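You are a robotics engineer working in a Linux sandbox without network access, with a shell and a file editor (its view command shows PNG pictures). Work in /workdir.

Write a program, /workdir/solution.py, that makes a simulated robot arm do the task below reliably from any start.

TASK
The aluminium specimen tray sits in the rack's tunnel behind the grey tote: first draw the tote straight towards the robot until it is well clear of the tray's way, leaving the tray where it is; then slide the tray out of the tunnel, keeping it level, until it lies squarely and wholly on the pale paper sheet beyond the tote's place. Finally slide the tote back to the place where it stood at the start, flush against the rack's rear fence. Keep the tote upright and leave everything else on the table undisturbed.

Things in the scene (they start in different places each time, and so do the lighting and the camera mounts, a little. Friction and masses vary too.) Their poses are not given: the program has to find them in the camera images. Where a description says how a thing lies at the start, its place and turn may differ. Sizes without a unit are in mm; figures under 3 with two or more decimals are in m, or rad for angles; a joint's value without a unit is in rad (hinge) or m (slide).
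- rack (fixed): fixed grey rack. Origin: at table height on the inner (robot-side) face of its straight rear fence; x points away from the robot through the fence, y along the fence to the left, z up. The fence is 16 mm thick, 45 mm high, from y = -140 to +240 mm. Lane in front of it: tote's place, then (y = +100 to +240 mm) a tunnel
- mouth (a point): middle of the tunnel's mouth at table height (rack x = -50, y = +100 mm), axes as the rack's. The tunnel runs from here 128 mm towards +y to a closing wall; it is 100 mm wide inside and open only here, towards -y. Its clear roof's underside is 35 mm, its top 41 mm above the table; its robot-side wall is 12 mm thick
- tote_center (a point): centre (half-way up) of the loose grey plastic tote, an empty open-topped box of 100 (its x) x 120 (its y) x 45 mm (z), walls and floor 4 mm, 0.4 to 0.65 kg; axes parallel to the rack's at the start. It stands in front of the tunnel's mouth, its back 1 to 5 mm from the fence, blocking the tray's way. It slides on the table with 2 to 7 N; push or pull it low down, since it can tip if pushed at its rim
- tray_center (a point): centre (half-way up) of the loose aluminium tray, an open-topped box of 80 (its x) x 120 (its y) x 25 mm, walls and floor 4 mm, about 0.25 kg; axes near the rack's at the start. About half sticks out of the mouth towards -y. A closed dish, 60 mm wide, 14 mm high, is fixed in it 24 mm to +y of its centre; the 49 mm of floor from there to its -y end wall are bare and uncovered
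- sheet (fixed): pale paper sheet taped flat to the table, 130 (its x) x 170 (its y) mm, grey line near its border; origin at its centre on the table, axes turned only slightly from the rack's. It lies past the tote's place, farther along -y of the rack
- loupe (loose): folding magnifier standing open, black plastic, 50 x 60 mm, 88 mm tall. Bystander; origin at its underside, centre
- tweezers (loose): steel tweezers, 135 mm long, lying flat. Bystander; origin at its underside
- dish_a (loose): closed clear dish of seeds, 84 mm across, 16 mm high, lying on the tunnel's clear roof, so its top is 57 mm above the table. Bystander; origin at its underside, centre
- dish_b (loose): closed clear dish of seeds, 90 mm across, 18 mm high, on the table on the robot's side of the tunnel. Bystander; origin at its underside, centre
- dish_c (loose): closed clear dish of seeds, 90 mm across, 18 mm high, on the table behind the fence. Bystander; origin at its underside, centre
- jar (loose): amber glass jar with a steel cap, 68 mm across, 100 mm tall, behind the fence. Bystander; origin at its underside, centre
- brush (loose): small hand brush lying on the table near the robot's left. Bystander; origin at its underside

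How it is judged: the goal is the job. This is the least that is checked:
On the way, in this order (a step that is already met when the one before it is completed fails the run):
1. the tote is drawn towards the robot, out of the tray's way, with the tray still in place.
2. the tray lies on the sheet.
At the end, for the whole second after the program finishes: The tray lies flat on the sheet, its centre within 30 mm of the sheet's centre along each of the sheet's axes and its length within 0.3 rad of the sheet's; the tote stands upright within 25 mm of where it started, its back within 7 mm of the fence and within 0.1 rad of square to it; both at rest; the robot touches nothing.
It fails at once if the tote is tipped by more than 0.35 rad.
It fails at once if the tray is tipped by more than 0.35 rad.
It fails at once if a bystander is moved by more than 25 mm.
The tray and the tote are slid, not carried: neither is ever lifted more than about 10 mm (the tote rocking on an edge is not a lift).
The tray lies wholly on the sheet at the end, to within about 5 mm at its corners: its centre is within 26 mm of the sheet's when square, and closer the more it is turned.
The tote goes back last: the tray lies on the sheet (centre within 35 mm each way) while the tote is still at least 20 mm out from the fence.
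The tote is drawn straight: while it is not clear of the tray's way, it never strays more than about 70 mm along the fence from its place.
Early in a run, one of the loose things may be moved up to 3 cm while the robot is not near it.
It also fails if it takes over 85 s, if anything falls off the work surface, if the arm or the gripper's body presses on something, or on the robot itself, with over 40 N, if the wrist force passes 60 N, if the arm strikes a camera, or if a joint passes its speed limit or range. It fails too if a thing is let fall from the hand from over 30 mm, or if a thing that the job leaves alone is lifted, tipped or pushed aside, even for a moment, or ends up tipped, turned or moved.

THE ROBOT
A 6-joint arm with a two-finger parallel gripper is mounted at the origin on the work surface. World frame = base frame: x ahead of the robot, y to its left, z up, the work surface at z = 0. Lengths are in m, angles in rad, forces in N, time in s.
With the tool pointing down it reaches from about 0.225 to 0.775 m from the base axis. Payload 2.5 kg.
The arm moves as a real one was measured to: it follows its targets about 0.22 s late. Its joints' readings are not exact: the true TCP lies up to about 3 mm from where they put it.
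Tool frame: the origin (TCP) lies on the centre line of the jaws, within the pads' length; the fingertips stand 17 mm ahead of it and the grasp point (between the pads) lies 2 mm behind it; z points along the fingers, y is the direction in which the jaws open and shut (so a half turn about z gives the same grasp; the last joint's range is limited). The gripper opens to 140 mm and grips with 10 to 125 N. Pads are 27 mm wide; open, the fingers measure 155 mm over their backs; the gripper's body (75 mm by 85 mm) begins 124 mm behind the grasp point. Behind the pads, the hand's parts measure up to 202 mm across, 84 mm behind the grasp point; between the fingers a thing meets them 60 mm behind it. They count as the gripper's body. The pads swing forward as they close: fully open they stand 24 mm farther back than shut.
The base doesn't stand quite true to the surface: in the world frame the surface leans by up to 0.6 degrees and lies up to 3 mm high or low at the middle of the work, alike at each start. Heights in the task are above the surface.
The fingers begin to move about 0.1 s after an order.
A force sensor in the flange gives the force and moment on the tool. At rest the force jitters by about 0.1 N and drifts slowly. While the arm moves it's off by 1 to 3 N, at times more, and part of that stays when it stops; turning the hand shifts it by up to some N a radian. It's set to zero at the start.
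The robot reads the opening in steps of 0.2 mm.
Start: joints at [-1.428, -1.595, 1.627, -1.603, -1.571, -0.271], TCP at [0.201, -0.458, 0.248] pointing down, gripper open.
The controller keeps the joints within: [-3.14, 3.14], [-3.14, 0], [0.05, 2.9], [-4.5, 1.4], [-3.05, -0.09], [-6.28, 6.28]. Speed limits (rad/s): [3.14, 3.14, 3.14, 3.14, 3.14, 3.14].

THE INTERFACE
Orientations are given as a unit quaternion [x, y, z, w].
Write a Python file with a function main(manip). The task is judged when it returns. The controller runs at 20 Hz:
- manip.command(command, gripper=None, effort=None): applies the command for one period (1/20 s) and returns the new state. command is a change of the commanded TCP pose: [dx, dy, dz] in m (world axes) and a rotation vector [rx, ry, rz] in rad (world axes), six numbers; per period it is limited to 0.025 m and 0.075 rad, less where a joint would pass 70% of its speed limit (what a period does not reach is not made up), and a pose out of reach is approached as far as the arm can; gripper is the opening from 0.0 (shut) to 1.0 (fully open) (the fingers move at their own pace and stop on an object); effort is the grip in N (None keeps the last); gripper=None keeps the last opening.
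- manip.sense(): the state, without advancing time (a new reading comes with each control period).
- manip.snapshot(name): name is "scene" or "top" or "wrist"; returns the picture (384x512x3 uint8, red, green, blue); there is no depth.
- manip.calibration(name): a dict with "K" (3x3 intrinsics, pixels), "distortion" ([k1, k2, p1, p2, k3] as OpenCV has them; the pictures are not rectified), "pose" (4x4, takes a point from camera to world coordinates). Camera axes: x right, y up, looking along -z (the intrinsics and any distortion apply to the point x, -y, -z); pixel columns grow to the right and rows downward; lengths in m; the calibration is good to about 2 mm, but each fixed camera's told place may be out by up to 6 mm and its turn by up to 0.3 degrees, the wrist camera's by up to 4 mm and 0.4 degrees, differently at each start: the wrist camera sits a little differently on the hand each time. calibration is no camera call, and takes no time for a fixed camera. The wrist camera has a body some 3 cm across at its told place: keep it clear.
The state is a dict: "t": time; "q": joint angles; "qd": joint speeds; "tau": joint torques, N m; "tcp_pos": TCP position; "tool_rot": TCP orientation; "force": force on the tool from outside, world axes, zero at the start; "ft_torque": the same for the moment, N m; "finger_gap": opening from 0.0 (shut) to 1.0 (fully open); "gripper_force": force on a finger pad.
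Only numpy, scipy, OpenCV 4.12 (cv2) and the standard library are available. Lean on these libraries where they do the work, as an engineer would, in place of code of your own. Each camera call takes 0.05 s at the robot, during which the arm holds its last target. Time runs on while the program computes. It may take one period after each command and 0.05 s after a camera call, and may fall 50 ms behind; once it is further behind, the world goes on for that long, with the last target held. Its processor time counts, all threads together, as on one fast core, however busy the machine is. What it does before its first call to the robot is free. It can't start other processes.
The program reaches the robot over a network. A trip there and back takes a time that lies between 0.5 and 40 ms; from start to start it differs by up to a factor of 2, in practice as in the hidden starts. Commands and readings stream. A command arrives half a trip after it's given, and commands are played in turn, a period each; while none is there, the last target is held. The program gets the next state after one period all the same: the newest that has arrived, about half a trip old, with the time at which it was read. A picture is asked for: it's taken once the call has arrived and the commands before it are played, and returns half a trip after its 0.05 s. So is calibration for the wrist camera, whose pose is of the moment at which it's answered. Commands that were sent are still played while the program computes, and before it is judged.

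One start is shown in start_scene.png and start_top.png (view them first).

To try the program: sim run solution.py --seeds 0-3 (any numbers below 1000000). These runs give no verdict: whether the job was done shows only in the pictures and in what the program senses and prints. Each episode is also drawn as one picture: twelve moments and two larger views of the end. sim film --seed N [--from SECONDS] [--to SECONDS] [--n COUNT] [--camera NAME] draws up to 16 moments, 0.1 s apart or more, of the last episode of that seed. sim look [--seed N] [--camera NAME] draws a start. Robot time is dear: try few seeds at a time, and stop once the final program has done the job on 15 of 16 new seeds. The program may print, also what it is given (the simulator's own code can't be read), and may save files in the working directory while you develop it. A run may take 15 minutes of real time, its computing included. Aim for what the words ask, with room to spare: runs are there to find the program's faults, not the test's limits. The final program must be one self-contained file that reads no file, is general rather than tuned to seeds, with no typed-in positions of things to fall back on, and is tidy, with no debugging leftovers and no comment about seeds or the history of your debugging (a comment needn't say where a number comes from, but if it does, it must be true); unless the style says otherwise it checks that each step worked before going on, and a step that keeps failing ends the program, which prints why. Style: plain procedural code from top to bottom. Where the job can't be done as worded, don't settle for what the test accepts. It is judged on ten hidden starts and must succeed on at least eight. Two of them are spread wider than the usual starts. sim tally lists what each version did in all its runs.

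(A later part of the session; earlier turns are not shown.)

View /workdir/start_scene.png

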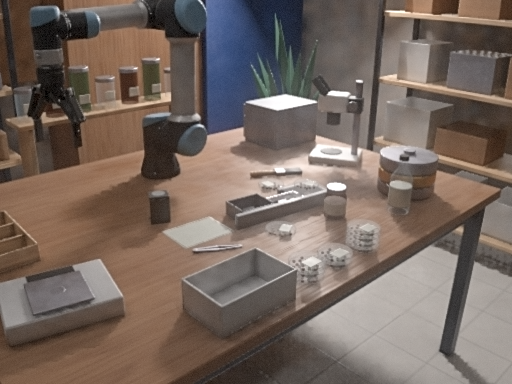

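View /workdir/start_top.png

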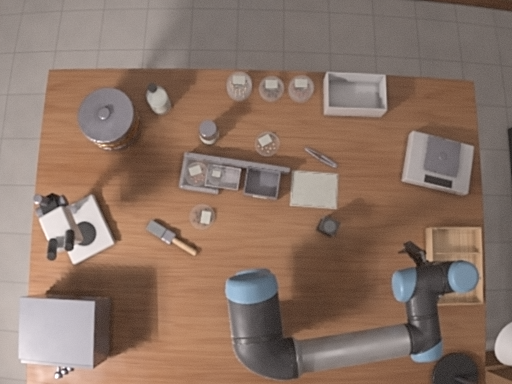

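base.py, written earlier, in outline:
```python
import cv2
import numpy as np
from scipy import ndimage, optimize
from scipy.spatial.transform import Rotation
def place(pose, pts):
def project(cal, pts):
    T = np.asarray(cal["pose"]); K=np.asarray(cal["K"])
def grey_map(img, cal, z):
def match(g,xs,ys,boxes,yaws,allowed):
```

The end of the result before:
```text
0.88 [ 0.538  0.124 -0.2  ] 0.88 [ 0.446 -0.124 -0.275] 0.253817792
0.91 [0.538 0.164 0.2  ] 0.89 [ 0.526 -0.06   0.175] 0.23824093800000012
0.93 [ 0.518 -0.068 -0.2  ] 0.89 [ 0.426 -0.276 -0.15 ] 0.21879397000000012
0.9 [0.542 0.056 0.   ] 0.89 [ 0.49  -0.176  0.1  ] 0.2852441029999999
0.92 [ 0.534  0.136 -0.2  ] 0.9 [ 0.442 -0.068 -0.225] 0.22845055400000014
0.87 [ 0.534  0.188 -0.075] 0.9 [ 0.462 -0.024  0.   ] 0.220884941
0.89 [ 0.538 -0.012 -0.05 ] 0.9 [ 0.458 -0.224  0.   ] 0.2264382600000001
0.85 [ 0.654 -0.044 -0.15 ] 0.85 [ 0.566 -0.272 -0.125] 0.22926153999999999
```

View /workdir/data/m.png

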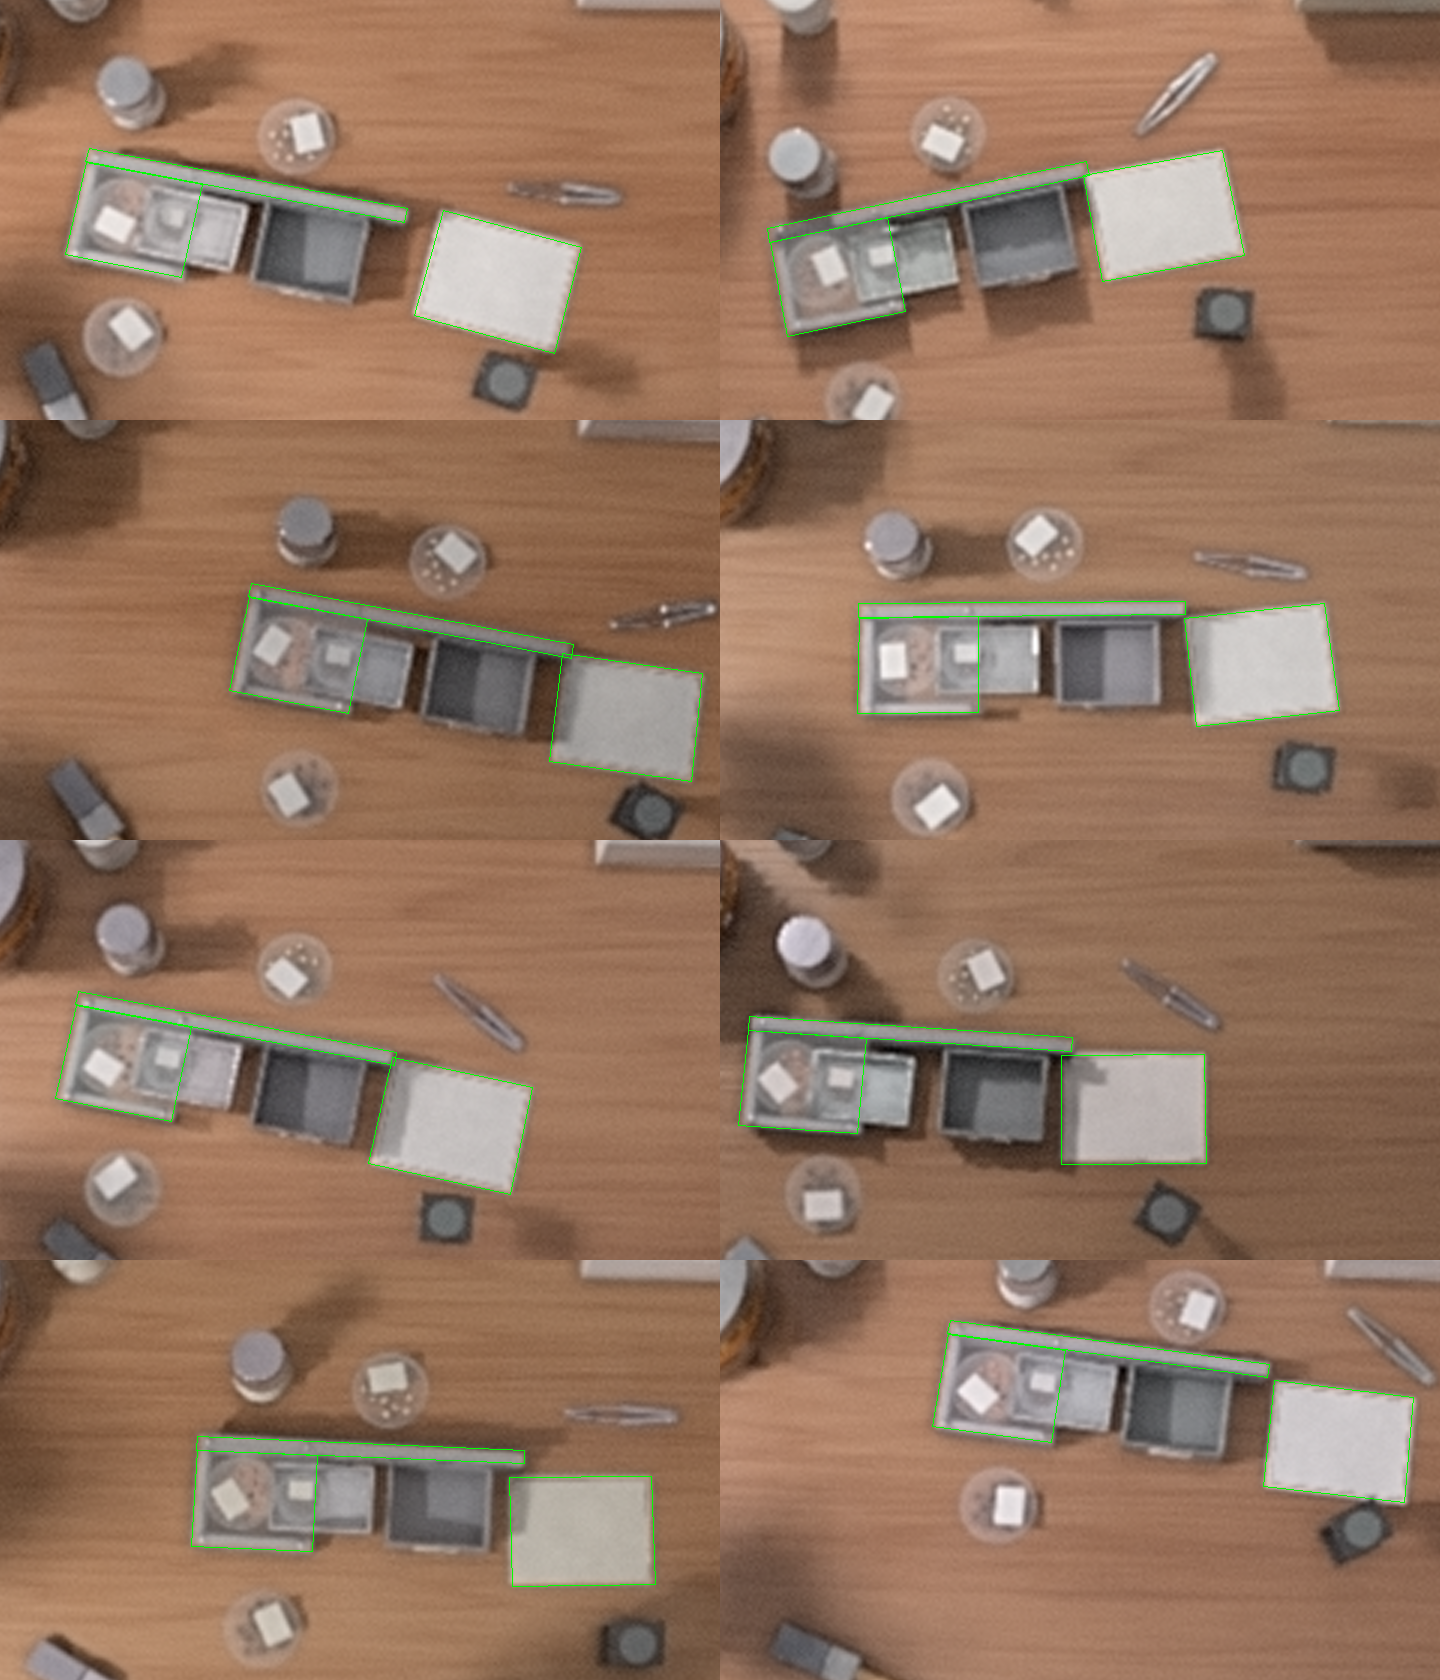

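```bash
cd /workdir; cp base.py probe1.py; cat >> probe1.py <<'E'
import pickle
def yaw_of(s):
    R=Rotation.from_quat(s["tool_rot"]).as_matrix(); return np.arctan2(R[1,0],R[0,0])
def main(manip):
    np.set_printoptions(precision=4,suppress=True,linewidth=150)
    top=manip.snapshot("top"); cal=manip.calibration("top")
    s1,rack,s2,sheet=coarse(top,cal)
    s=manip.sense(); tgt=np.r_[s["tcp_pos"],yaw_of(s)]
    D={'top':(top,cal),'rack':rack,'sheet':sheet,'views':[]}
    def step(p,g=None):
        d=p-tgt; tgt[:]=p
        return manip.command([*d[:3],0,0,d[3]],g)
    def move(p,v=0.3,g=None):
        p=np.array(p);a=tgt.copy()
        T=max(1.6*np.linalg.norm((p-a)[:3])/v,1.6*abs(p[3]-a[3])/1.2,0.4); n=int(T/DT)+1
        for k in range(1,n+1): step(a+(p-a)*(1-np.cos(np.pi*k/n))/2,g)
    def wait(t):
        for _ in range(int(t/DT)): s=step(tgt.copy())
        return s
    def look(name):
        s=wait(0.6); print(name,s['t'],s['tcp_pos']-tgt[:3],yaw_of(s)-tgt[3],s['force'],s['finger_gap'])
        D['views'].append((name,manip.snapshot('wrist'),manip.calibration('wrist'),s))
    def touch(xy,yaw,v):
        move([*xy,0.15,yaw],g=0); move([*xy,0.03,yaw]); f0=wait(0.5)['force']
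        L=[]
        while tgt[2]>0.005:
            s=step(tgt-[0,0,v*DT,0]); L.append((s['t'],tgt[2],s['tcp_pos'][2],*(s['force']-f0)))
            if s['force'][2]-f0[2]>4: break
        for k in range(10):
            s=step(tgt+[0,0,0.002,0]); L.append((s['t'],tgt[2],s['tcp_pos'][2],*(s['force']-f0)))
        print(xy);print(np.array(L[-16:])); move([*xy,0.15,yaw])
    y=rack[2]
    move([*place(rack,[-0.05,-0.0]),0.2,y-np.pi/2]); look('a')
    move([*place(rack,[-0.08,0.02]),0.12,y-np.pi/2]); look('b')
    move([*place(rack,[-0.10,-0.04]),0.2,y]); look('c')
    move([*place(rack,[-0.10,0.03]),0.11,y],g=0.3); look('d')
    touch(sheet[:2],y,0.008)
    touch(place(rack,[-0.22,-0.04]),y,0.008)
    D['top2']=manip.snapshot('top')
    pickle.dump(D,open(f'data/p1_{int(rack[1]*1000)}.pkl','wb'))
E
sim run probe1.py --seeds 1-2; python3 -c "
import pickle,glob,cv2,numpy as np
r=[]
for f in glob.glob('data/p1_*.pkl'):
    D=pickle.load(open(f,'rb')); r.append(np.vstack([v[1] for v in D['views']]))
cv2.imwrite('data/m.png',cv2.resize(np.hstack(r)[...,::-1],None,fx=1.3,fy=1.3,interpolation=cv2.INTER_CUBIC))"
```

View /workdir/data/m.png

```text
seed 1: ran (21.57 s, 0.26 s of it while the program computed)
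  peaks (forces smoothed over 0.04 s; joint_speed as a share of its limit): {'wrist_N': 41.38, 'joint_speed': 0.4}
  printed:
    a 4.6167 [-0.     -0.0001  0.    ] 4.032682269539123e-05 [-1.6552 -0.9233 -0.3732] 0.9997499999999999
    b 5.75 [ 0.0002 -0.0001  0.0004] 1.6326918528042356e-05 [-1.207  -0.2878  0.3628] 0.9997499999999999
    c 8.4833 [ 0.  0. -0.] -0.0006399999805525303 [ 2.1396  8.0342 -0.2485] 0.9997499999999999
    d 9.7667 [ 0.     -0.0002  0.0003] 4.400008207672279e-05 [2.3035 7.8393 0.9047] 0.30003571428571424
    [ 0.522 -0.048]
    [[ 13.75     0.0196   0.0215   0.3366   0.5099  -0.4541]
     [ 13.8      0.0192   0.0211   0.5525   0.3946  -0.864 ]
     [ 13.85     0.0188   0.0207   0.364    0.7474  -1.1225]
     [ 13.9      0.0184   0.0203   0.1488   0.7757  -0.9634]
     [ 13.95     0.018    0.0199  -0.045    0.5615  -0.9539]
     [ 14.       0.0176   0.0195  -4.2892   1.6494   9.6821]
     [ 14.05     0.0196   0.0195  -8.4064   2.8337  18.7646]
     [ 14.1      0.0216   0.0194 -11.0881   3.5555  23.152 ]
     [ 14.15     0.0236   0.0195  -6.6159   2.2313  12.9305]
     [ 14.2      0.0256   0.0197   0.5402   0.7132  -1.0427]
     [ 14.25     0.0276   0.0204   0.1741   0.3127  -0.4815]
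     [ 14.3      0.0296   0.0216  -0.0972   0.2035  -1.2686]
     [ 14.35     0.0316   0.0231  -0.0567   0.0492  -0.8888]
     [ 14.4      0.0336   0.0248  -0.2763   0.3499  -1.0072]
     [ 14.45     0.0356   0.0266  -0.7045   0.6861  -1.5674]
     [ 14.5      0.0376   0.0285  -0.3313   0.9089  -1.9161]]
    [0.3243 0.1063]
    [[ 18.85     0.02     0.0219   0.3604  -0.1488  -0.022 ]
     [ 18.9      0.0196   0.0215   0.0248  -0.6106   0.164 ]
     [ 18.95     0.0192   0.0211   0.2383  -0.565   -0.3773]
     [ 19.       0.0188   0.0207   0.0112  -0.5344  -0.1898]
     [ 19.05     0.0184   0.0203   0.0679  -0.3337  -0.3881]
     [ 19.1      0.018    0.0199  -3.4454  -0.311   10.2196]
     [ 19.15     0.02     0.0198 -14.2654  -0.5097  32.3794]
     [ 19.2      0.022    0.0197 -19.3628  -0.2314  42.9661]
     [ 19.25     0.024    0.0198 -12.6074  -0.5979  26.0701]
     [ 19.3      0.026    0.02    -0.1101  -0.6081  -0.8855]
     [ 19.35     0.028    0.0208   0.1675  -0.1809  -0.855 ]
     [ 19.4      0.03     0.022    0.4777  -0.7439  -0.9369]
     [ 19.45     0.032    0.0235  -0.113   -0.9477  -0.5849]
     [ 19.5      0.034    0.0252  -0.3831  -0.1796  -0.3479]
     [ 19.55     0.036    0.027   -0.0727  -0.1416  -1.0457]
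     [ 19.6      0.038    0.0289  -0.3653  -0.1768  -0.4241]]
seed 2: ran (20.8 s, 0.23 s of it while the program computed)
  peaks (forces smoothed over 0.04 s; joint_speed as a share of its limit): {'wrist_N': 52.97, 'joint_speed': 0.4}
  printed:
    a 3.4917 [-0.0001 -0.0001  0.    ] 0.00017632681685819662 [-0.603  -1.8497  0.1626] 0.9997499999999999
    b 4.625 [ 0.0001 -0.0001  0.0004] 3.232637993555443e-05 [-0.3497 -0.9109  0.6218] 0.9997499999999999
    c 7.3583 [ 0.  0. -0.] -0.000636000001796172 [-0.5435  2.3726 -0.0838] 0.9997499999999999
    d 8.6417 [-0.     -0.0002  0.0003] 4.800048725911443e-05 [0.1587 0.9772 0.0441] 0.30003571428571424
    [ 0.438 -0.284]
    [[12.775   0.0184  0.0203  0.347   0.3662 -0.3393]
     [12.825   0.018   0.0199 -0.0745  0.074   0.0665]
     [12.875   0.0176  0.0195 -0.1372  0.1204 -0.0975]
     [12.925   0.0172  0.0191 -0.064  -0.1551 -0.1298]
     [12.975   0.0168  0.0187 -0.1699  0.0936  0.0588]
     [13.025   0.0164  0.0185 -4.9759  4.7135 15.5539]
     [13.075   0.0184  0.0184 -7.8972  7.1753 24.1623]
     [13.125   0.0204  0.0184 -9.7093  9.1491 28.2073]
     [13.175   0.0224  0.0185 -6.6371  6.0362 17.9392]
     [13.225   0.0244  0.0187 -0.1342  0.3409 -0.5099]
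     [13.275   0.0264  0.0193  0.2704  0.6084 -0.4604]
     [13.325   0.0284  0.0204  0.3636  0.171  -0.8439]
     [13.375   0.0304  0.0219  0.5484 -0.0882 -1.108 ]
     [13.425   0.0324  0.0236 -0.0286 -0.3461 -1.0399]
     [13.475   0.0344  0.0254  0.2482  0.204  -1.1476]
     [13.525   0.0364  0.0273  0.2373  0.3986 -0.9246]]
    [ 0.3025 -0.0707]
    [[ 18.025    0.0192   0.0211   0.2964  -0.1958   0.1922]
     [ 18.075    0.0188   0.0207   0.448    0.0772   0.3158]
     [ 18.125    0.0184   0.0203   0.2198   0.2396   0.2646]
     [ 18.175    0.018    0.0199   0.6327  -0.064    0.3955]
     [ 18.225    0.0176   0.0195   0.5278   0.1691   0.5972]
     [ 18.275    0.0172   0.0192  -7.4559   5.8058  23.9379]
     [ 18.325    0.0192   0.0191 -14.736   10.6323  42.9667]
     [ 18.375    0.0212   0.0191 -19.2913  13.8638  54.1615]
     [ 18.425    0.0232   0.0192 -14.5922  10.3654  37.9913]
     [ 18.475    0.0252   0.0194  -0.7255   0.9797   0.1066]
     [ 18.525    0.0272   0.02     0.2629   0.7515  -0.7993]
     [ 18.575    0.0292   0.0212   0.2882   0.7698  -0.8697]
     [ 18.625    0.0312   0.0227   0.2584  -0.0087  -0.4934]
     [ 18.675    0.0332   0.0244   0.6274  -0.5945  -0.3456]
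     [ 18.725    0.0352   0.0262   0.6435   0.2522  -0.5492]
     [ 18.775    0.0372   0.0281   0.2941   1.0937  -0.8629]]
seed 1 drawn, picture: /workdir/pics/film_3_1.png
seed 2 drawn, picture: /workdir/pics/film_3_2.png
2 run
```

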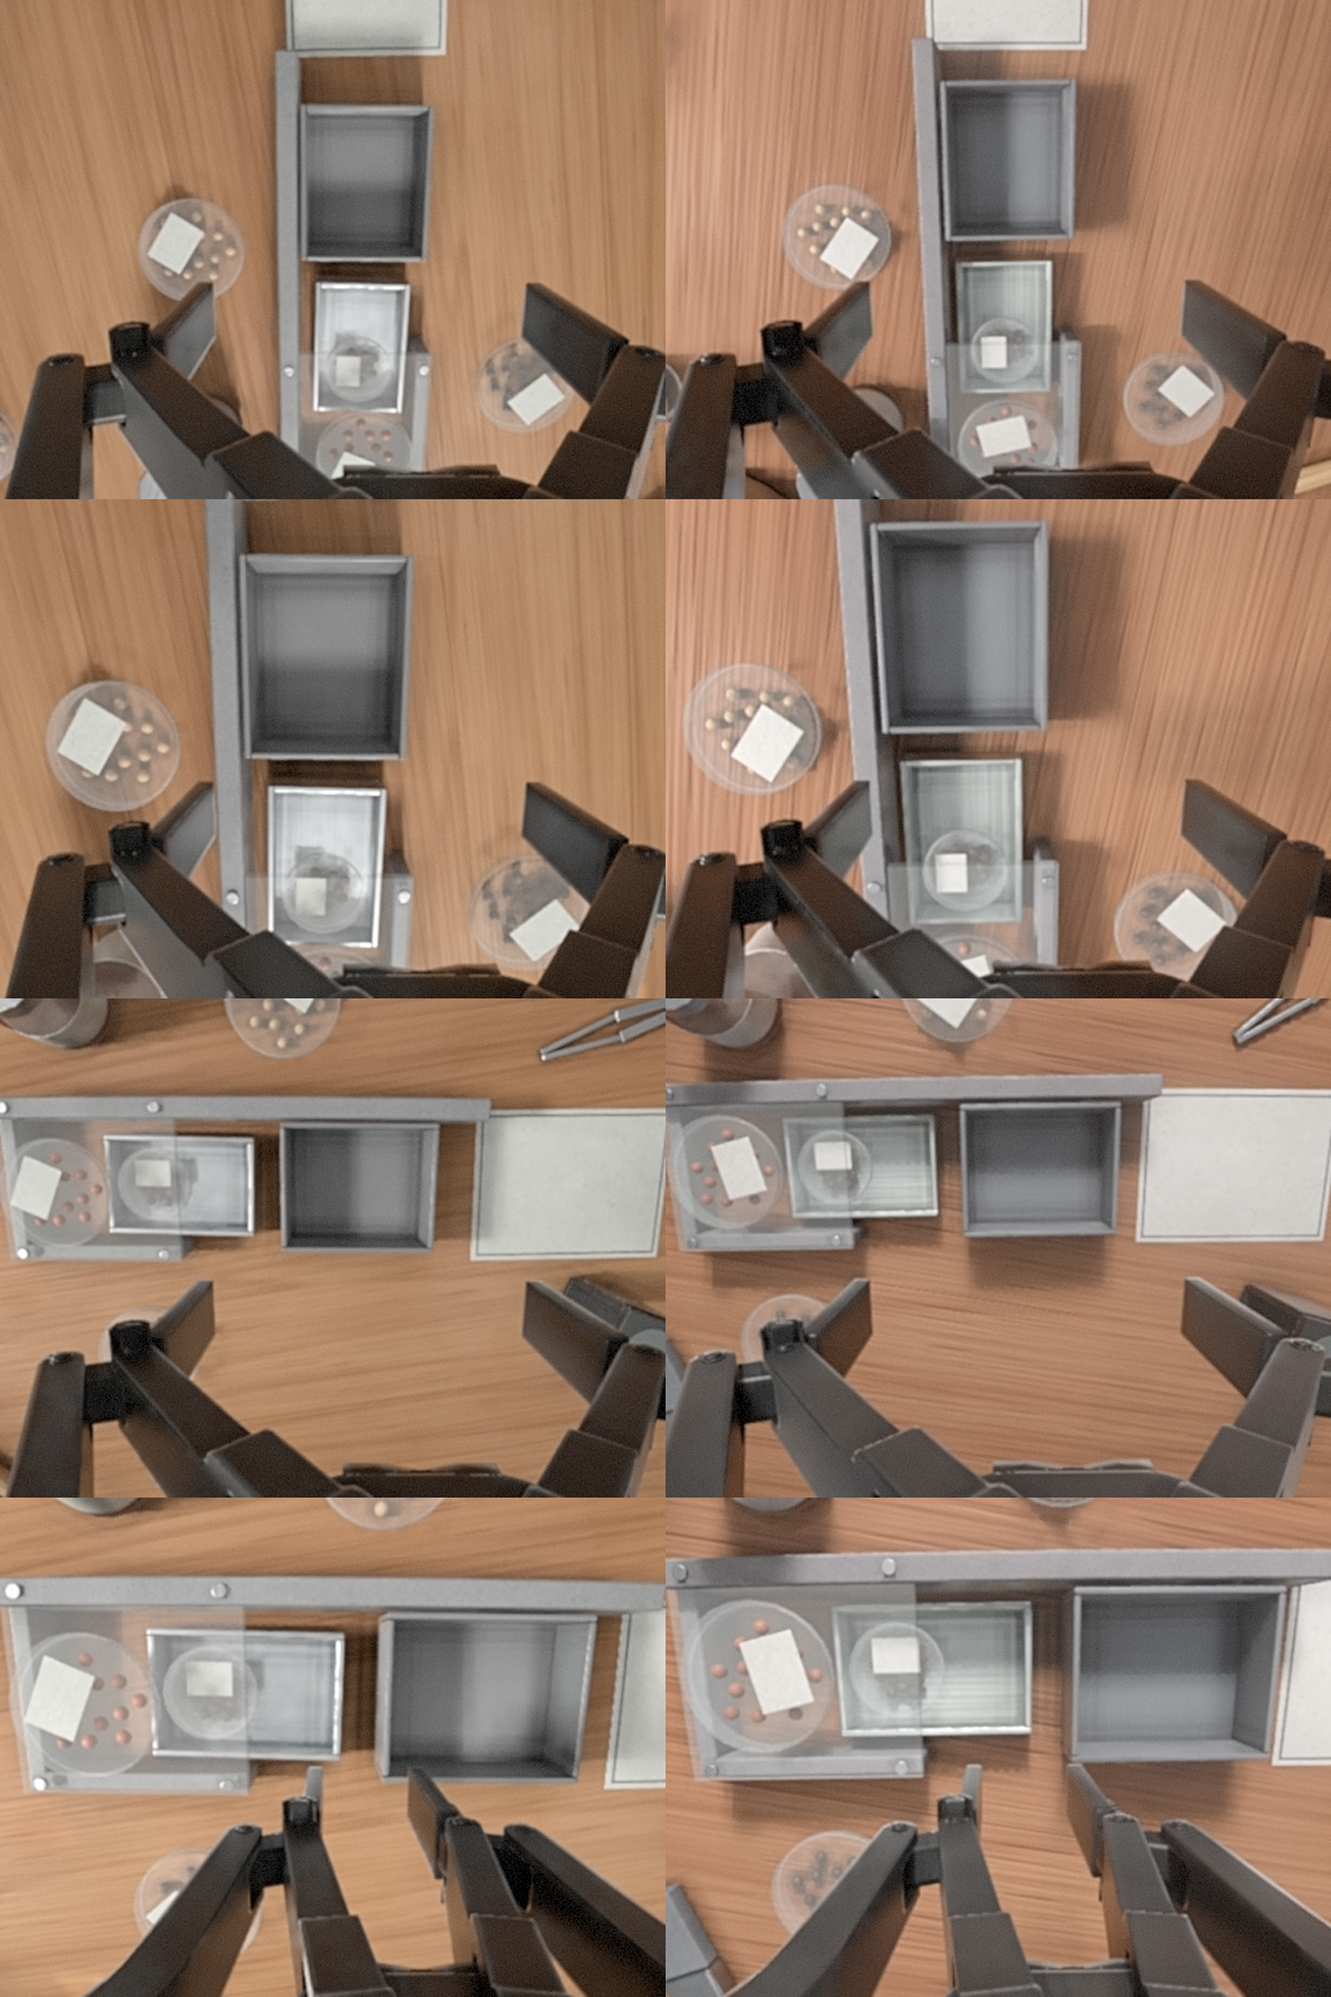

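```bash
cd /workdir; cat > solution.py <<'E'
"""Draw the tote out, slide the tray onto the sheet, and push the tote back.

The top camera finds the rack and the sheet roughly. The wrist camera measures each
thing before it is handled and again afterwards. A box is moved by one of its walls,
which stands between the pads with a little play, so that the box always rests on the
table under its own weight, however the table leans.

A pose is (x, y, yaw) in the world; a hand pose is (x, y, yaw, z), tool pointing down.
A rectangle is (x0, x1, y0, y1) in a thing's own frame. Units: m, rad, N, s.
"""
import cv2
import numpy as np
from scipy.spatial.transform import Rotation

# Geometry of the things, in their own frames.
FENCE_END = -0.140
MOUTH = (-0.050, 0.100)
LANE_WIDTH = 0.100
TOTE_HALF_X = 0.050
TRAY_HALF_X, TRAY_HALF_Y = 0.040, 0.060
TOTE_HANDLE = (-0.048, 0.0, -np.pi / 2)  # the hand on the robot-side wall
TRAY_HANDLE = (0.0, -0.058, 0.0)         # the hand on the -y end wall

# How the things look from above. "areas" are painted in turn, with a weight that is
# positive for grey and negative for bare wood; "outlines" are edges at height "z".
RACK = {"name": "rack", "z": 0.040, "min_score": 0.6, "outlines": [],
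        "areas": [((-0.135, 0.040, -0.120, 0.265), -1),   # wood around it
                  ((-0.100, 0.000, -0.120, 0.100), 0),    # lane
                  ((-0.112, 0.000, 0.100, 0.240), 1),     # tunnel
                  ((-0.100, 0.000, 0.160, 0.228), 0),     # its empty end
                  ((-0.090, -0.010, 0.050, 0.100), 0.5),  # tray
                  ((-0.100, 0.000, -0.080, 0.000), 0.5),  # tote
                  ((0.000, 0.016, -0.140, 0.240), 2)]}    # fence
FENCE = {"name": "fence", "z": 0.045, "min_score": 0.5,
         "outlines": [(0.000, 0.016, -0.140, 0.140)],
         "areas": [((0.016, 0.028, -0.140, 0.140), -1), ((0.006, 0.028, -0.152, -0.140), -1),
                   ((0.000, 0.016, -0.140, 0.140), 1)]}
SHEET = {"name": "sheet", "z": 0.0, "min_score": 0.5,
         "outlines": [(-0.065, 0.065, -0.085, 0.085)],
         "areas": [((-0.077, 0.077, -0.097, 0.097), -1), ((-0.065, 0.065, -0.085, 0.085), 1),
                   ((-0.050, 0.050, -0.070, 0.070), 0.2)]}
TOTE = {"name": "tote", "z": 0.045, "min_score": 0.5,
        "outlines": [(-0.050, 0.050, -0.060, 0.060), (-0.046, 0.046, -0.056, 0.056)],
        "areas": [((-0.058, 0.050, -0.068, 0.068), -1), ((-0.050, 0.050, -0.060, 0.060), 1),
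                  ((-0.042, 0.042, -0.052, 0.052), 0.2)]}
TRAY = {"name": "tray", "z": 0.025, "min_score": 0.5,
        "outlines": [(-0.040, 0.040, -0.060, 0.060), (-0.036, 0.036, -0.056, 0.056)],
        "areas": [((-0.040, 0.040, -0.060, 0.060), 1)]}
AREA_WEIGHT = 0.3         # of the areas' score, against 1 for the outlines'

PERIOD = 0.05
JAW_SPAN = 0.140
STRADDLE_GAP = 0.036      # jaw opening for going down around a wall
JAW_PLAY = 0.0008         # opening beyond the wall's thickness while sliding
GRIP_FORCE = 15.0
LOOK_Z, HOVER_Z, GRIP_Z = 0.170, 0.085, 0.031
TRAVEL_SPEED, DESCENT_SPEED, SLIDE_SPEED, CREEP_SPEED = 0.22, 0.06, 0.06, 0.005
TURN_PER_METRE = 4.0      # a turn of this many rad takes as long as a metre of travel
BLOCKED_FORCE = 22.0
FENCE_FORCE = 6.0         # rise over sliding friction that tells the fence is reached
FENCE_MARGIN = 0.010      # the fence is felt for this far either side of where it is seen
DRAW_DISTANCE = 0.150
MIN_REACH = 0.235
ATTEMPTS = 3


# ---------------------------------------------------------------- plane geometry

def to_world(frame, points):
    """World x, y of points given in a frame."""
    c, s = np.cos(frame[2]), np.sin(frame[2])
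    return np.asarray(points) @ np.array([[c, s], [-s, c]]) + frame[:2]


def compose(frame, pose):
    """World pose of a pose given in a frame."""
    return np.append(to_world(frame, pose[:2]), frame[2] + pose[2])


def relative(frame, pose):
    """A world pose as seen from a frame."""
    return compose(np.array([0.0, 0.0, -frame[2]]), pose - [frame[0], frame[1], 0.0])


# ---------------------------------------------------------------- vision

def take_shot(manip, camera):
    return manip.snapshot(camera), manip.calibration(camera)


def plan_view(shot, frame, z, cell, half):
    """The picture laid on the plane at height z: rows along the frame's x, columns along y."""
    picture, calibration = shot
    ticks = np.arange(-half, half + 1) * cell
    xy = to_world(frame, np.dstack(np.meshgrid(ticks, ticks, indexing="ij")).reshape(-1, 2))
    camera = np.asarray(calibration["pose"])
    points = (np.insert(xy, 2, z, axis=1) - camera[:3, 3]) @ camera[:3, :3] * [1, -1, -1]
    pixels, _ = cv2.projectPoints(points, np.zeros(3), np.zeros(3), np.asarray(calibration["K"]),
                                  np.asarray(calibration["distortion"]))
    pixels = pixels.reshape(len(ticks), len(ticks), 2).astype(np.float32)
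    return cv2.remap(picture.astype(np.float32), pixels, None, cv2.INTER_LINEAR,
                     borderMode=cv2.BORDER_REPLICATE)


def warmth(rgb):
    """Red over blue, regardless of brightness: high on the wood, near zero on grey things."""
    red, green, blue = cv2.split(rgb)
    return (red - blue) / (red + green + blue + 10)


def features(view, wood_warmth):
    """Three layers: greyness (-1 to 1) and the strength of edges across x and y (0 to 1)."""
    layers = [np.clip((0.575 - warmth(view) / wood_warmth) / 0.225, -1, 1)]
    log_view = cv2.log(view + 20)
    for dx, dy in ((0, 1), (1, 0)):
        slope = np.abs(cv2.Sobel(log_view, cv2.CV_32F, dx, dy, scale=1 / 8))
        slope = sum(cv2.split(slope)) / 3
        layers.append(slope / (slope + 0.04))
    return cv2.merge(layers)


def make_template(model, cell):
    """Weights on the three feature layers, centred on the thing's origin; 1 is a perfect score."""
    extent = np.abs([rectangle for rectangle, _ in model["areas"]]).max(axis=0)
    half = np.ceil(extent.reshape(2, 2).max(axis=1) / cell).astype(int)
    template = np.zeros((*(2 * half + 1), 3), np.float32)
    for rectangle, weight in model["areas"]:
        x0, x1, y0, y1 = np.rint(np.divide(rectangle, cell)).astype(int) + half.repeat(2)
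        template[x0:x1 + 1, y0:y1 + 1, 0] = weight
    template *= AREA_WEIGHT / np.abs(template).sum()
    for rectangle in model["outlines"]:
        x0, x1, y0, y1 = np.rint(np.divide(rectangle, cell)).astype(int) + half.repeat(2)
        template[[x0, x1], y0:y1 + 1, 1] = 1
        template[x0:x1 + 1, [y0, y1], 2] = 1
    template[..., 1:] /= max(template[..., 1:].sum(), 1)
    return template / np.abs(template).sum()


def best_match(shot, model, guess, cell, reach, turns, z):
    """Best score and pose of a model within reach of the guess, trying each of the turns."""
    template = make_template(model, cell)
    steps = int(reach / cell)
    rows, columns = np.add(template.shape[:2], 2 * steps)
    half = int(np.hypot(rows, columns) / 2)
    view = plan_view(shot, guess, z, cell, half)
    wood_warmth = float(np.percentile(warmth(shot[0][::4, ::4].astype(np.float32)), 75))
    found = []
    for turn in turns:
        warp = cv2.getRotationMatrix2D((half, half), -np.degrees(turn), 1.0)
        warp[:, 2] += [columns // 2 - half, rows // 2 - half]
        layers = features(cv2.warpAffine(view, warp, (columns, rows)), wood_warmth)
        scores = cv2.matchTemplate(layers, template, cv2.TM_CCORR)
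        _, score, _, (column, row) = cv2.minMaxLoc(scores)
        shift = [(row - steps) * cell, (column - steps) * cell, 0.0]
        found.append((score, compose(guess + [0.0, 0.0, turn], shift)))
    return max(found, key=lambda match: match[0])


def accept(model, score, pose):
    if score < model["min_score"]:
        raise RuntimeError(f"the {model['name']} was not found (best match {score:.2f})")
    return pose


def find_roughly(shot, model, guess, reach, turn):
    """Pose of a thing in the top camera's picture."""
    turns = np.arange(-turn, turn + 0.01, 0.04)
    return accept(model, *best_match(shot, model, guess, 0.004, reach, turns, model["z"]))


def find(shot, model, guess, reach=0.045, turn=0.24):
    """Pose of a thing in a wrist picture. Several heights allow for table and camera error."""
    turns = np.arange(-turn, turn + 0.01, 0.02)
    _, pose = best_match(shot, model, guess, 0.001, reach, turns, model["z"])
    turns = np.linspace(-0.015, 0.015, 7)
    found = [best_match(shot, model, pose, 0.001, 0.006, turns, model["z"] + dz)
             for dz in (-0.006, 0.0, 0.006)]
    return accept(model, *max(found, key=lambda match: match[0]))


# ---------------------------------------------------------------- motion

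def hand_pose(state):
    x, y, z = state["tcp_pos"]
    axis = Rotation.from_quat(state["tool_rot"]).apply([1.0, 0.0, 0.0])
    return np.array([x, y, np.arctan2(axis[1], axis[0]), z])


def advance(manip, change, gap=None):
    """Change the commanded hand pose (and the jaws' opening) for one period."""
    dx, dy, dyaw, dz = change
    return manip.command([dx, dy, dz, 0.0, 0.0, dyaw], None if gap is None else gap / JAW_SPAN)


def settle(manip):
    """Wait until the arm has caught up with its target."""
    for count in range(25):
        state = advance(manip, np.zeros(4))
        if count >= 5 and np.abs(state["qd"]).max() < 0.008:
            break


def move(manip, pose, z, speed, gap=None, guarded=False):
    """Move the hand straight, from rest to rest. A guarded move returns False if blocked."""
    before = manip.sense()
    start = hand_pose(before)
    change = np.append(pose, z) - start
    length = max(np.linalg.norm(change[[0, 1, 3]]), abs(change[2]) / TURN_PER_METRE)
    count = max(int(np.ceil(length / speed / PERIOD)), 8)
    progress = (1 - np.cos(np.linspace(0, np.pi, count + 1))) / 2
    for done, step in zip(progress[1:], np.diff(progress)):
        state = advance(manip, step * change, gap)
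        if guarded and np.linalg.norm(state["force"] - before["force"]) > BLOCKED_FORCE:
            print("The hand is blocked; backing off.")
            advance(manip, 1.5 * (hand_pose(state) - (start + done * change)))
            settle(manip)
            return False
    settle(manip)
    return True


def set_jaws(manip, gap):
    """Drive the jaws towards an opening; return the opening at which they stop."""
    readings = []
    for count in range(60):
        state = manip.command(np.zeros(6), gap / JAW_SPAN, GRIP_FORCE)
        readings.append(state["finger_gap"] * JAW_SPAN)
        if count >= 5 and np.ptp(readings[-4:]) < 0.0003:
            break
    return readings[-1]


def look_at(manip, pose, handle):
    """Wrist picture from straight above a pose, with the hand turned as for that handle."""
    camera = np.asarray(manip.calibration("wrist")["pose"])[:2, 3]
    offset = relative(hand_pose(manip.sense())[:3], np.append(camera, 0.0))
    hand = compose(pose + [0.0, 0.0, handle[2]], [-offset[0], -offset[1], 0.0])
    move(manip, hand, LOOK_Z, TRAVEL_SPEED, gap=JAW_SPAN)
    return take_shot(manip, "wrist")


# ---------------------------------------------------------------- handling a box

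def take_wall(manip, hand):
    """Go down around a wall and close on it, leaving some play. True if the wall is there."""
    move(manip, hand, HOVER_Z, TRAVEL_SPEED / 2, gap=STRADDLE_GAP)
    set_jaws(manip, STRADDLE_GAP)
    if not move(manip, hand, GRIP_Z, DESCENT_SPEED, guarded=True):
        return False
    thickness = set_jaws(manip, 0.0)
    if not 0.002 < thickness < 0.008:
        print(f"No wall between the pads: they stopped {thickness * 1000:.1f} mm apart.")
        return False
    set_jaws(manip, thickness + JAW_PLAY)
    return True


def slide(manip, pose, handle):
    """Slide the held box to a pose. True unless it is blocked."""
    return move(manip, compose(pose, handle), GRIP_Z, SLIDE_SPEED, guarded=True)


def let_go(manip):
    set_jaws(manip, STRADDLE_GAP / 2)
    move(manip, hand_pose(manip.sense())[:3], LOOK_Z, TRAVEL_SPEED)


def take_tote(manip, tote):
    """Take the tote's wall from a little nearer, so that closing never jams it on the fence."""
    return take_wall(manip, compose(tote, np.add(TOTE_HANDLE, [-0.004, 0.0, 0.0])))


def creep_to_fence(manip, rack):
    """Push the held tote slowly on until the force rises above that of its sliding."""
    ahead = np.array([np.cos(rack[2]), np.sin(rack[2]), 0.0, 0.0])
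    step = CREEP_SPEED * PERIOD
    loads = []
    for count in range(int(2 * FENCE_MARGIN / step)):
        state = advance(manip, step * ahead)
        loads.append(-state["force"][:2] @ ahead[:2])
        if count >= 10 and loads[-1] > np.median(loads[8:]) + FENCE_FORCE:
            advance(manip, -5 * step * ahead)
            break
    settle(manip)


# ---------------------------------------------------------------- the three steps

def draw_tote(manip, rack, tote):
    """Draw the tote straight out of the lane; return where it then stands."""
    goal = compose(rack, [-TOTE_HALF_X - DRAW_DISTANCE, relative(rack, tote)[1], 0.0])
    while np.linalg.norm(compose(goal, TOTE_HANDLE)[:2]) < MIN_REACH:
        goal = compose(goal, [0.001, 0.0, 0.0])
    for _ in range(ATTEMPTS):
        if take_tote(manip, tote):
            slide(manip, goal, TOTE_HANDLE)
        let_go(manip)
        tote = find_released(manip, TOTE, TOTE_HANDLE)[1]
        clearance = -relative(rack, tote)[0] - TOTE_HALF_X - LANE_WIDTH
        print(f"Tote drawn: {clearance * 1000:.0f} mm clear of the lane.")
        if clearance > 0.015:
            return tote
    raise RuntimeError("the tote could not be drawn clear of the tray's way")


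def find_released(manip, model, handle):
    """Look at the box that the hand has just left; return the picture and the box's pose."""
    expected = compose(hand_pose(manip.sense())[:3], relative(np.array(handle), np.zeros(3)))
    shot = look_at(manip, expected, handle)
    return shot, find(shot, model, expected)


def clear_of_fence(rack, tray):
    """A tray pose, shifted towards the robot if its rear corner would meet the fence."""
    x, y, _ = relative(rack, compose(tray, [TRAY_HALF_X, TRAY_HALF_Y, 0.0]))
    overlap = max(x + 0.004, 0.0) if y > FENCE_END - 0.010 else 0.0
    return compose(rack, relative(rack, tray) - [overlap, 0.0, 0.0])


def slide_tray(manip, rack, sheet):
    """Slide the tray out of the tunnel and along the lane, and square it on the sheet."""
    sheet = find(look_at(manip, sheet, TRAY_HANDLE), SHEET, sheet, 0.03, 0.1)
    shot = look_at(manip, compose(rack, [MOUTH[0], MOUTH[1] - TRAY_HALF_Y, 0.0]), TRAY_HANDLE)
    rack = find(shot, FENCE, rack, 0.015, 0.02)
    tray = find(shot, TRAY, compose(rack, [*MOUTH, 0.0]))
    goal = clear_of_fence(rack, sheet)
    goal_x, goal_y, _ = relative(rack, goal)
    exit_y = MOUTH[1] - TRAY_HALF_Y - 0.020
    for _ in range(ATTEMPTS):
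        x, y, _ = relative(rack, tray)
        lane = [(x, exit_y, 0.0), (min(goal_x, MOUTH[0]), goal_y, 0.0)]
        way = [compose(rack, point) for point in lane if point[1] < y - 0.030]
        if (take_wall(manip, compose(tray, TRAY_HANDLE))
                and all(slide(manip, pose, TRAY_HANDLE) for pose in way)):
            set_jaws(manip, 0.0)  # the last short shift is sideways and needs a firm hold
            slide(manip, goal, TRAY_HANDLE)
        let_go(manip)
        shot, tray = find_released(manip, TRAY, TRAY_HANDLE)
        error = relative(goal, tray)
        print(f"Tray slid: {error[0] * 1000:.0f}, {error[1] * 1000:.0f} mm and "
              f"{error[2]:.2f} rad from its place on the sheet.")
        if np.all(np.abs(error) < [0.010, 0.010, 0.07]):
            return
    raise RuntimeError("the tray could not be laid squarely on the sheet")


def return_tote(manip, rack, tote, home_y):
    """Push the tote back to its place along the fence, flush against it."""
    short = compose(rack, [-TOTE_HALF_X - FENCE_MARGIN, home_y, 0.0])
    tote = find(look_at(manip, tote, TOTE_HANDLE), TOTE, tote)
    for _ in range(ATTEMPTS):
        if take_tote(manip, tote) and slide(manip, short, TOTE_HANDLE):
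            creep_to_fence(manip, rack)
        let_go(manip)
        shot, tote = find_released(manip, TOTE, TOTE_HANDLE)
        error = relative(rack, tote) - [-TOTE_HALF_X, home_y, 0.0]
        print(f"Tote back: {-error[0] * 1000:.1f} mm from the fence, {error[1] * 1000:.0f} mm "
              f"along it from its place, {error[2]:.2f} rad from square.")
        if np.all(np.abs(error) < [0.004, 0.012, 0.04]):
            return
    raise RuntimeError("the tote could not be put back flush against the fence")


def main(manip):
    try:
        shot = take_shot(manip, "top")
        middle_of_reach = np.array([0.5, 0.0, 0.0])
        rack = find_roughly(shot, RACK, middle_of_reach, 0.32, 0.6)
        past_fence = compose(rack, [MOUTH[0], FENCE_END - 0.085, 0.0])
        sheet = find_roughly(shot, SHEET, past_fence, 0.10, 0.32)

        before_tray = compose(rack, [MOUTH[0], MOUTH[1] - 0.140, 0.0])
        shot = look_at(manip, before_tray, TOTE_HANDLE)
        rack = find(shot, FENCE, rack, 0.025, 0.06)
        tote = find(shot, TOTE, before_tray)
        home_y = relative(rack, tote)[1]

        tote = draw_tote(manip, rack, tote)
        slide_tray(manip, rack, sheet)
        return_tote(manip, rack, tote, home_y)
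        print("Done.")
    except RuntimeError as reason:
        print(f"Stopped: {reason}.")
E
cat > viz.py <<'E'
import numpy as np,cv2,solution as S
from base import project
def draw(shot,items,k=2):
    b=cv2.resize(shot[0][...,::-1],None,fx=k,fy=k,interpolation=cv2.INTER_CUBIC)
    for m,p in items:
        for x0,x1,y0,y1 in (m['outlines'][:1] or [m['areas'][-1][0]]):
            uv=project(shot[1],np.c_[S.to_world(p,[[x0,y0],[x1,y0],[x1,y1],[x0,y1]]),[m['z']+0.002]*4])
            cv2.polylines(b,[np.int32(((uv+.5)*k-.5)*16)],True,(0,255,0),1,cv2.LINE_AA,4)
    return b
E
cat > t2.py <<'E'
import pickle,glob,time
from viz import *
np.set_printoptions(precision=4,suppress=True)
def acc(m,s,p): print('  ',m['name'],round(s,2),p,round(time.process_time(),2)); return p
S.accept=acc
rows=[];T=[]
for f in glob.glob('data/p1_*.pkl'):
    D=pickle.load(open(f,'rb'))
    rack=S.find_roughly(D['top'],S.RACK,np.array([.5,0,0]),.32,.6)
    sh=S.find_roughly(D['top'],S.SHEET,S.compose(rack,[-.05,-.225,0]),.1,.32)
    r=[]
    for n,im,cal,s in D['views']:
        print(n);shot=(im,cal)
        it=[(S.FENCE,S.find(shot,S.FENCE,rack,.025,.06)),(S.TOTE,S.find(shot,S.TOTE,S.compose(rack,[-.05,-.04,0]))),(S.TRAY,S.find(shot,S.TRAY,S.compose(rack,[-.05,.1,0])))]
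        print('      rel',S.relative(it[0][1],it[1][1]),S.relative(it[0][1],it[2][1]))
        if n=='c': it.append((S.SHEET,S.find(shot,S.SHEET,sh,.03,.1)))
        if n in 'ac': r.append(draw(shot,it))
    rows.append(np.hstack(r)); T.append(cv2.resize(cv2.absdiff(D['top'][0],D['top2'])*2,None,fx=2,fy=2)[150:600])
cv2.imwrite('data/m.png',np.vstack(rows+[np.hstack(T)]))
E
python3 t2.py
```

View /workdir/data/m.png

```text
   rack 0.94 [ 0.526 -0.065 -0.16 ] 1.88
   sheet 0.77 [ 0.4363 -0.2826 -0.12  ] 1.93
a
   fence 0.79 [ 0.5181 -0.0637 -0.16  ] 2.59
   tote 0.78 [ 0.4592 -0.0957 -0.16  ] 2.88
   tray 0.79 [ 0.4819  0.0447 -0.18  ] 3.11
      rel [-0.053 -0.041 -0.   ] [-0.053   0.1012 -0.02  ]
b
   fence 0.73 [ 0.5175 -0.0737 -0.16  ] 3.71
   tote 0.8 [ 0.4592 -0.0957 -0.16  ] 4.01
   tray 0.82 [ 0.4823  0.0466 -0.18  ] 4.24
      rel [-0.054 -0.031 -0.   ] [-0.0539  0.1132 -0.02  ]
c
   fence 0.78 [ 0.5166 -0.0665 -0.16  ] 4.85
   tote 0.79 [ 0.4576 -0.0995 -0.16  ] 5.16
   tray 0.8 [ 0.4806  0.0429 -0.18  ] 5.4
      rel [-0.053 -0.042 -0.   ] [-0.053   0.1022 -0.02  ]
   sheet 0.7 [ 0.4292 -0.2838 -0.135 ] 5.71
d
   fence 0.79 [ 0.517  -0.0706 -0.16  ] 6.33
   tote 0.74 [ 0.4586 -0.0997 -0.16  ] 6.63
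   tray 0.77 [ 0.4807  0.0439 -0.18  ] 6.93
      rel [-0.053 -0.038 -0.   ] [-0.054   0.1072 -0.02  ]
   rack 0.9 [0.5351 0.1839 0.16  ] 7.63
   sheet 0.78 [ 0.5216 -0.0461  0.16  ] 7.68
a
   fence 0.79 [0.5443 0.1785 0.185 ] 8.36
   tote 0.76 [0.501  0.1179 0.2   ] 8.77
   tray 0.74 [0.4781 0.259  0.195 ] 9.08
      rel [-0.0536 -0.0516  0.015 ] [-0.0502  0.0913  0.01  ]
b
   fence 0.74 [0.549  0.1692 0.185 ] 9.7
   tote 0.78 [0.5    0.1177 0.185 ] 10.01
   tray 0.74 [0.4791 0.2592 0.2   ] 10.26
      rel [-0.0576 -0.0416 -0.    ] [-0.0521  0.1014  0.015 ]
c
   fence 0.79 [0.5365 0.2045 0.185 ] 10.88
   tote 0.75 [0.4969 0.1181 0.2   ] 11.19
   tray 0.78 [0.4742 0.2582 0.2   ] 11.44
      rel [-0.0548 -0.0777  0.015 ] [-0.0514  0.0643  0.015 ]
   sheet 0.67 [ 0.5288 -0.052   0.18  ] 11.76
d
   fence 0.8 [0.5364 0.2106 0.185 ] 12.42
   tote 0.68 [0.4975 0.1182 0.18  ] 12.77
   tray 0.81 [0.475  0.2594 0.2   ] 13.04
      rel [-0.0552 -0.0837 -0.005 ] [-0.0514  0.0593  0.015 ]
```

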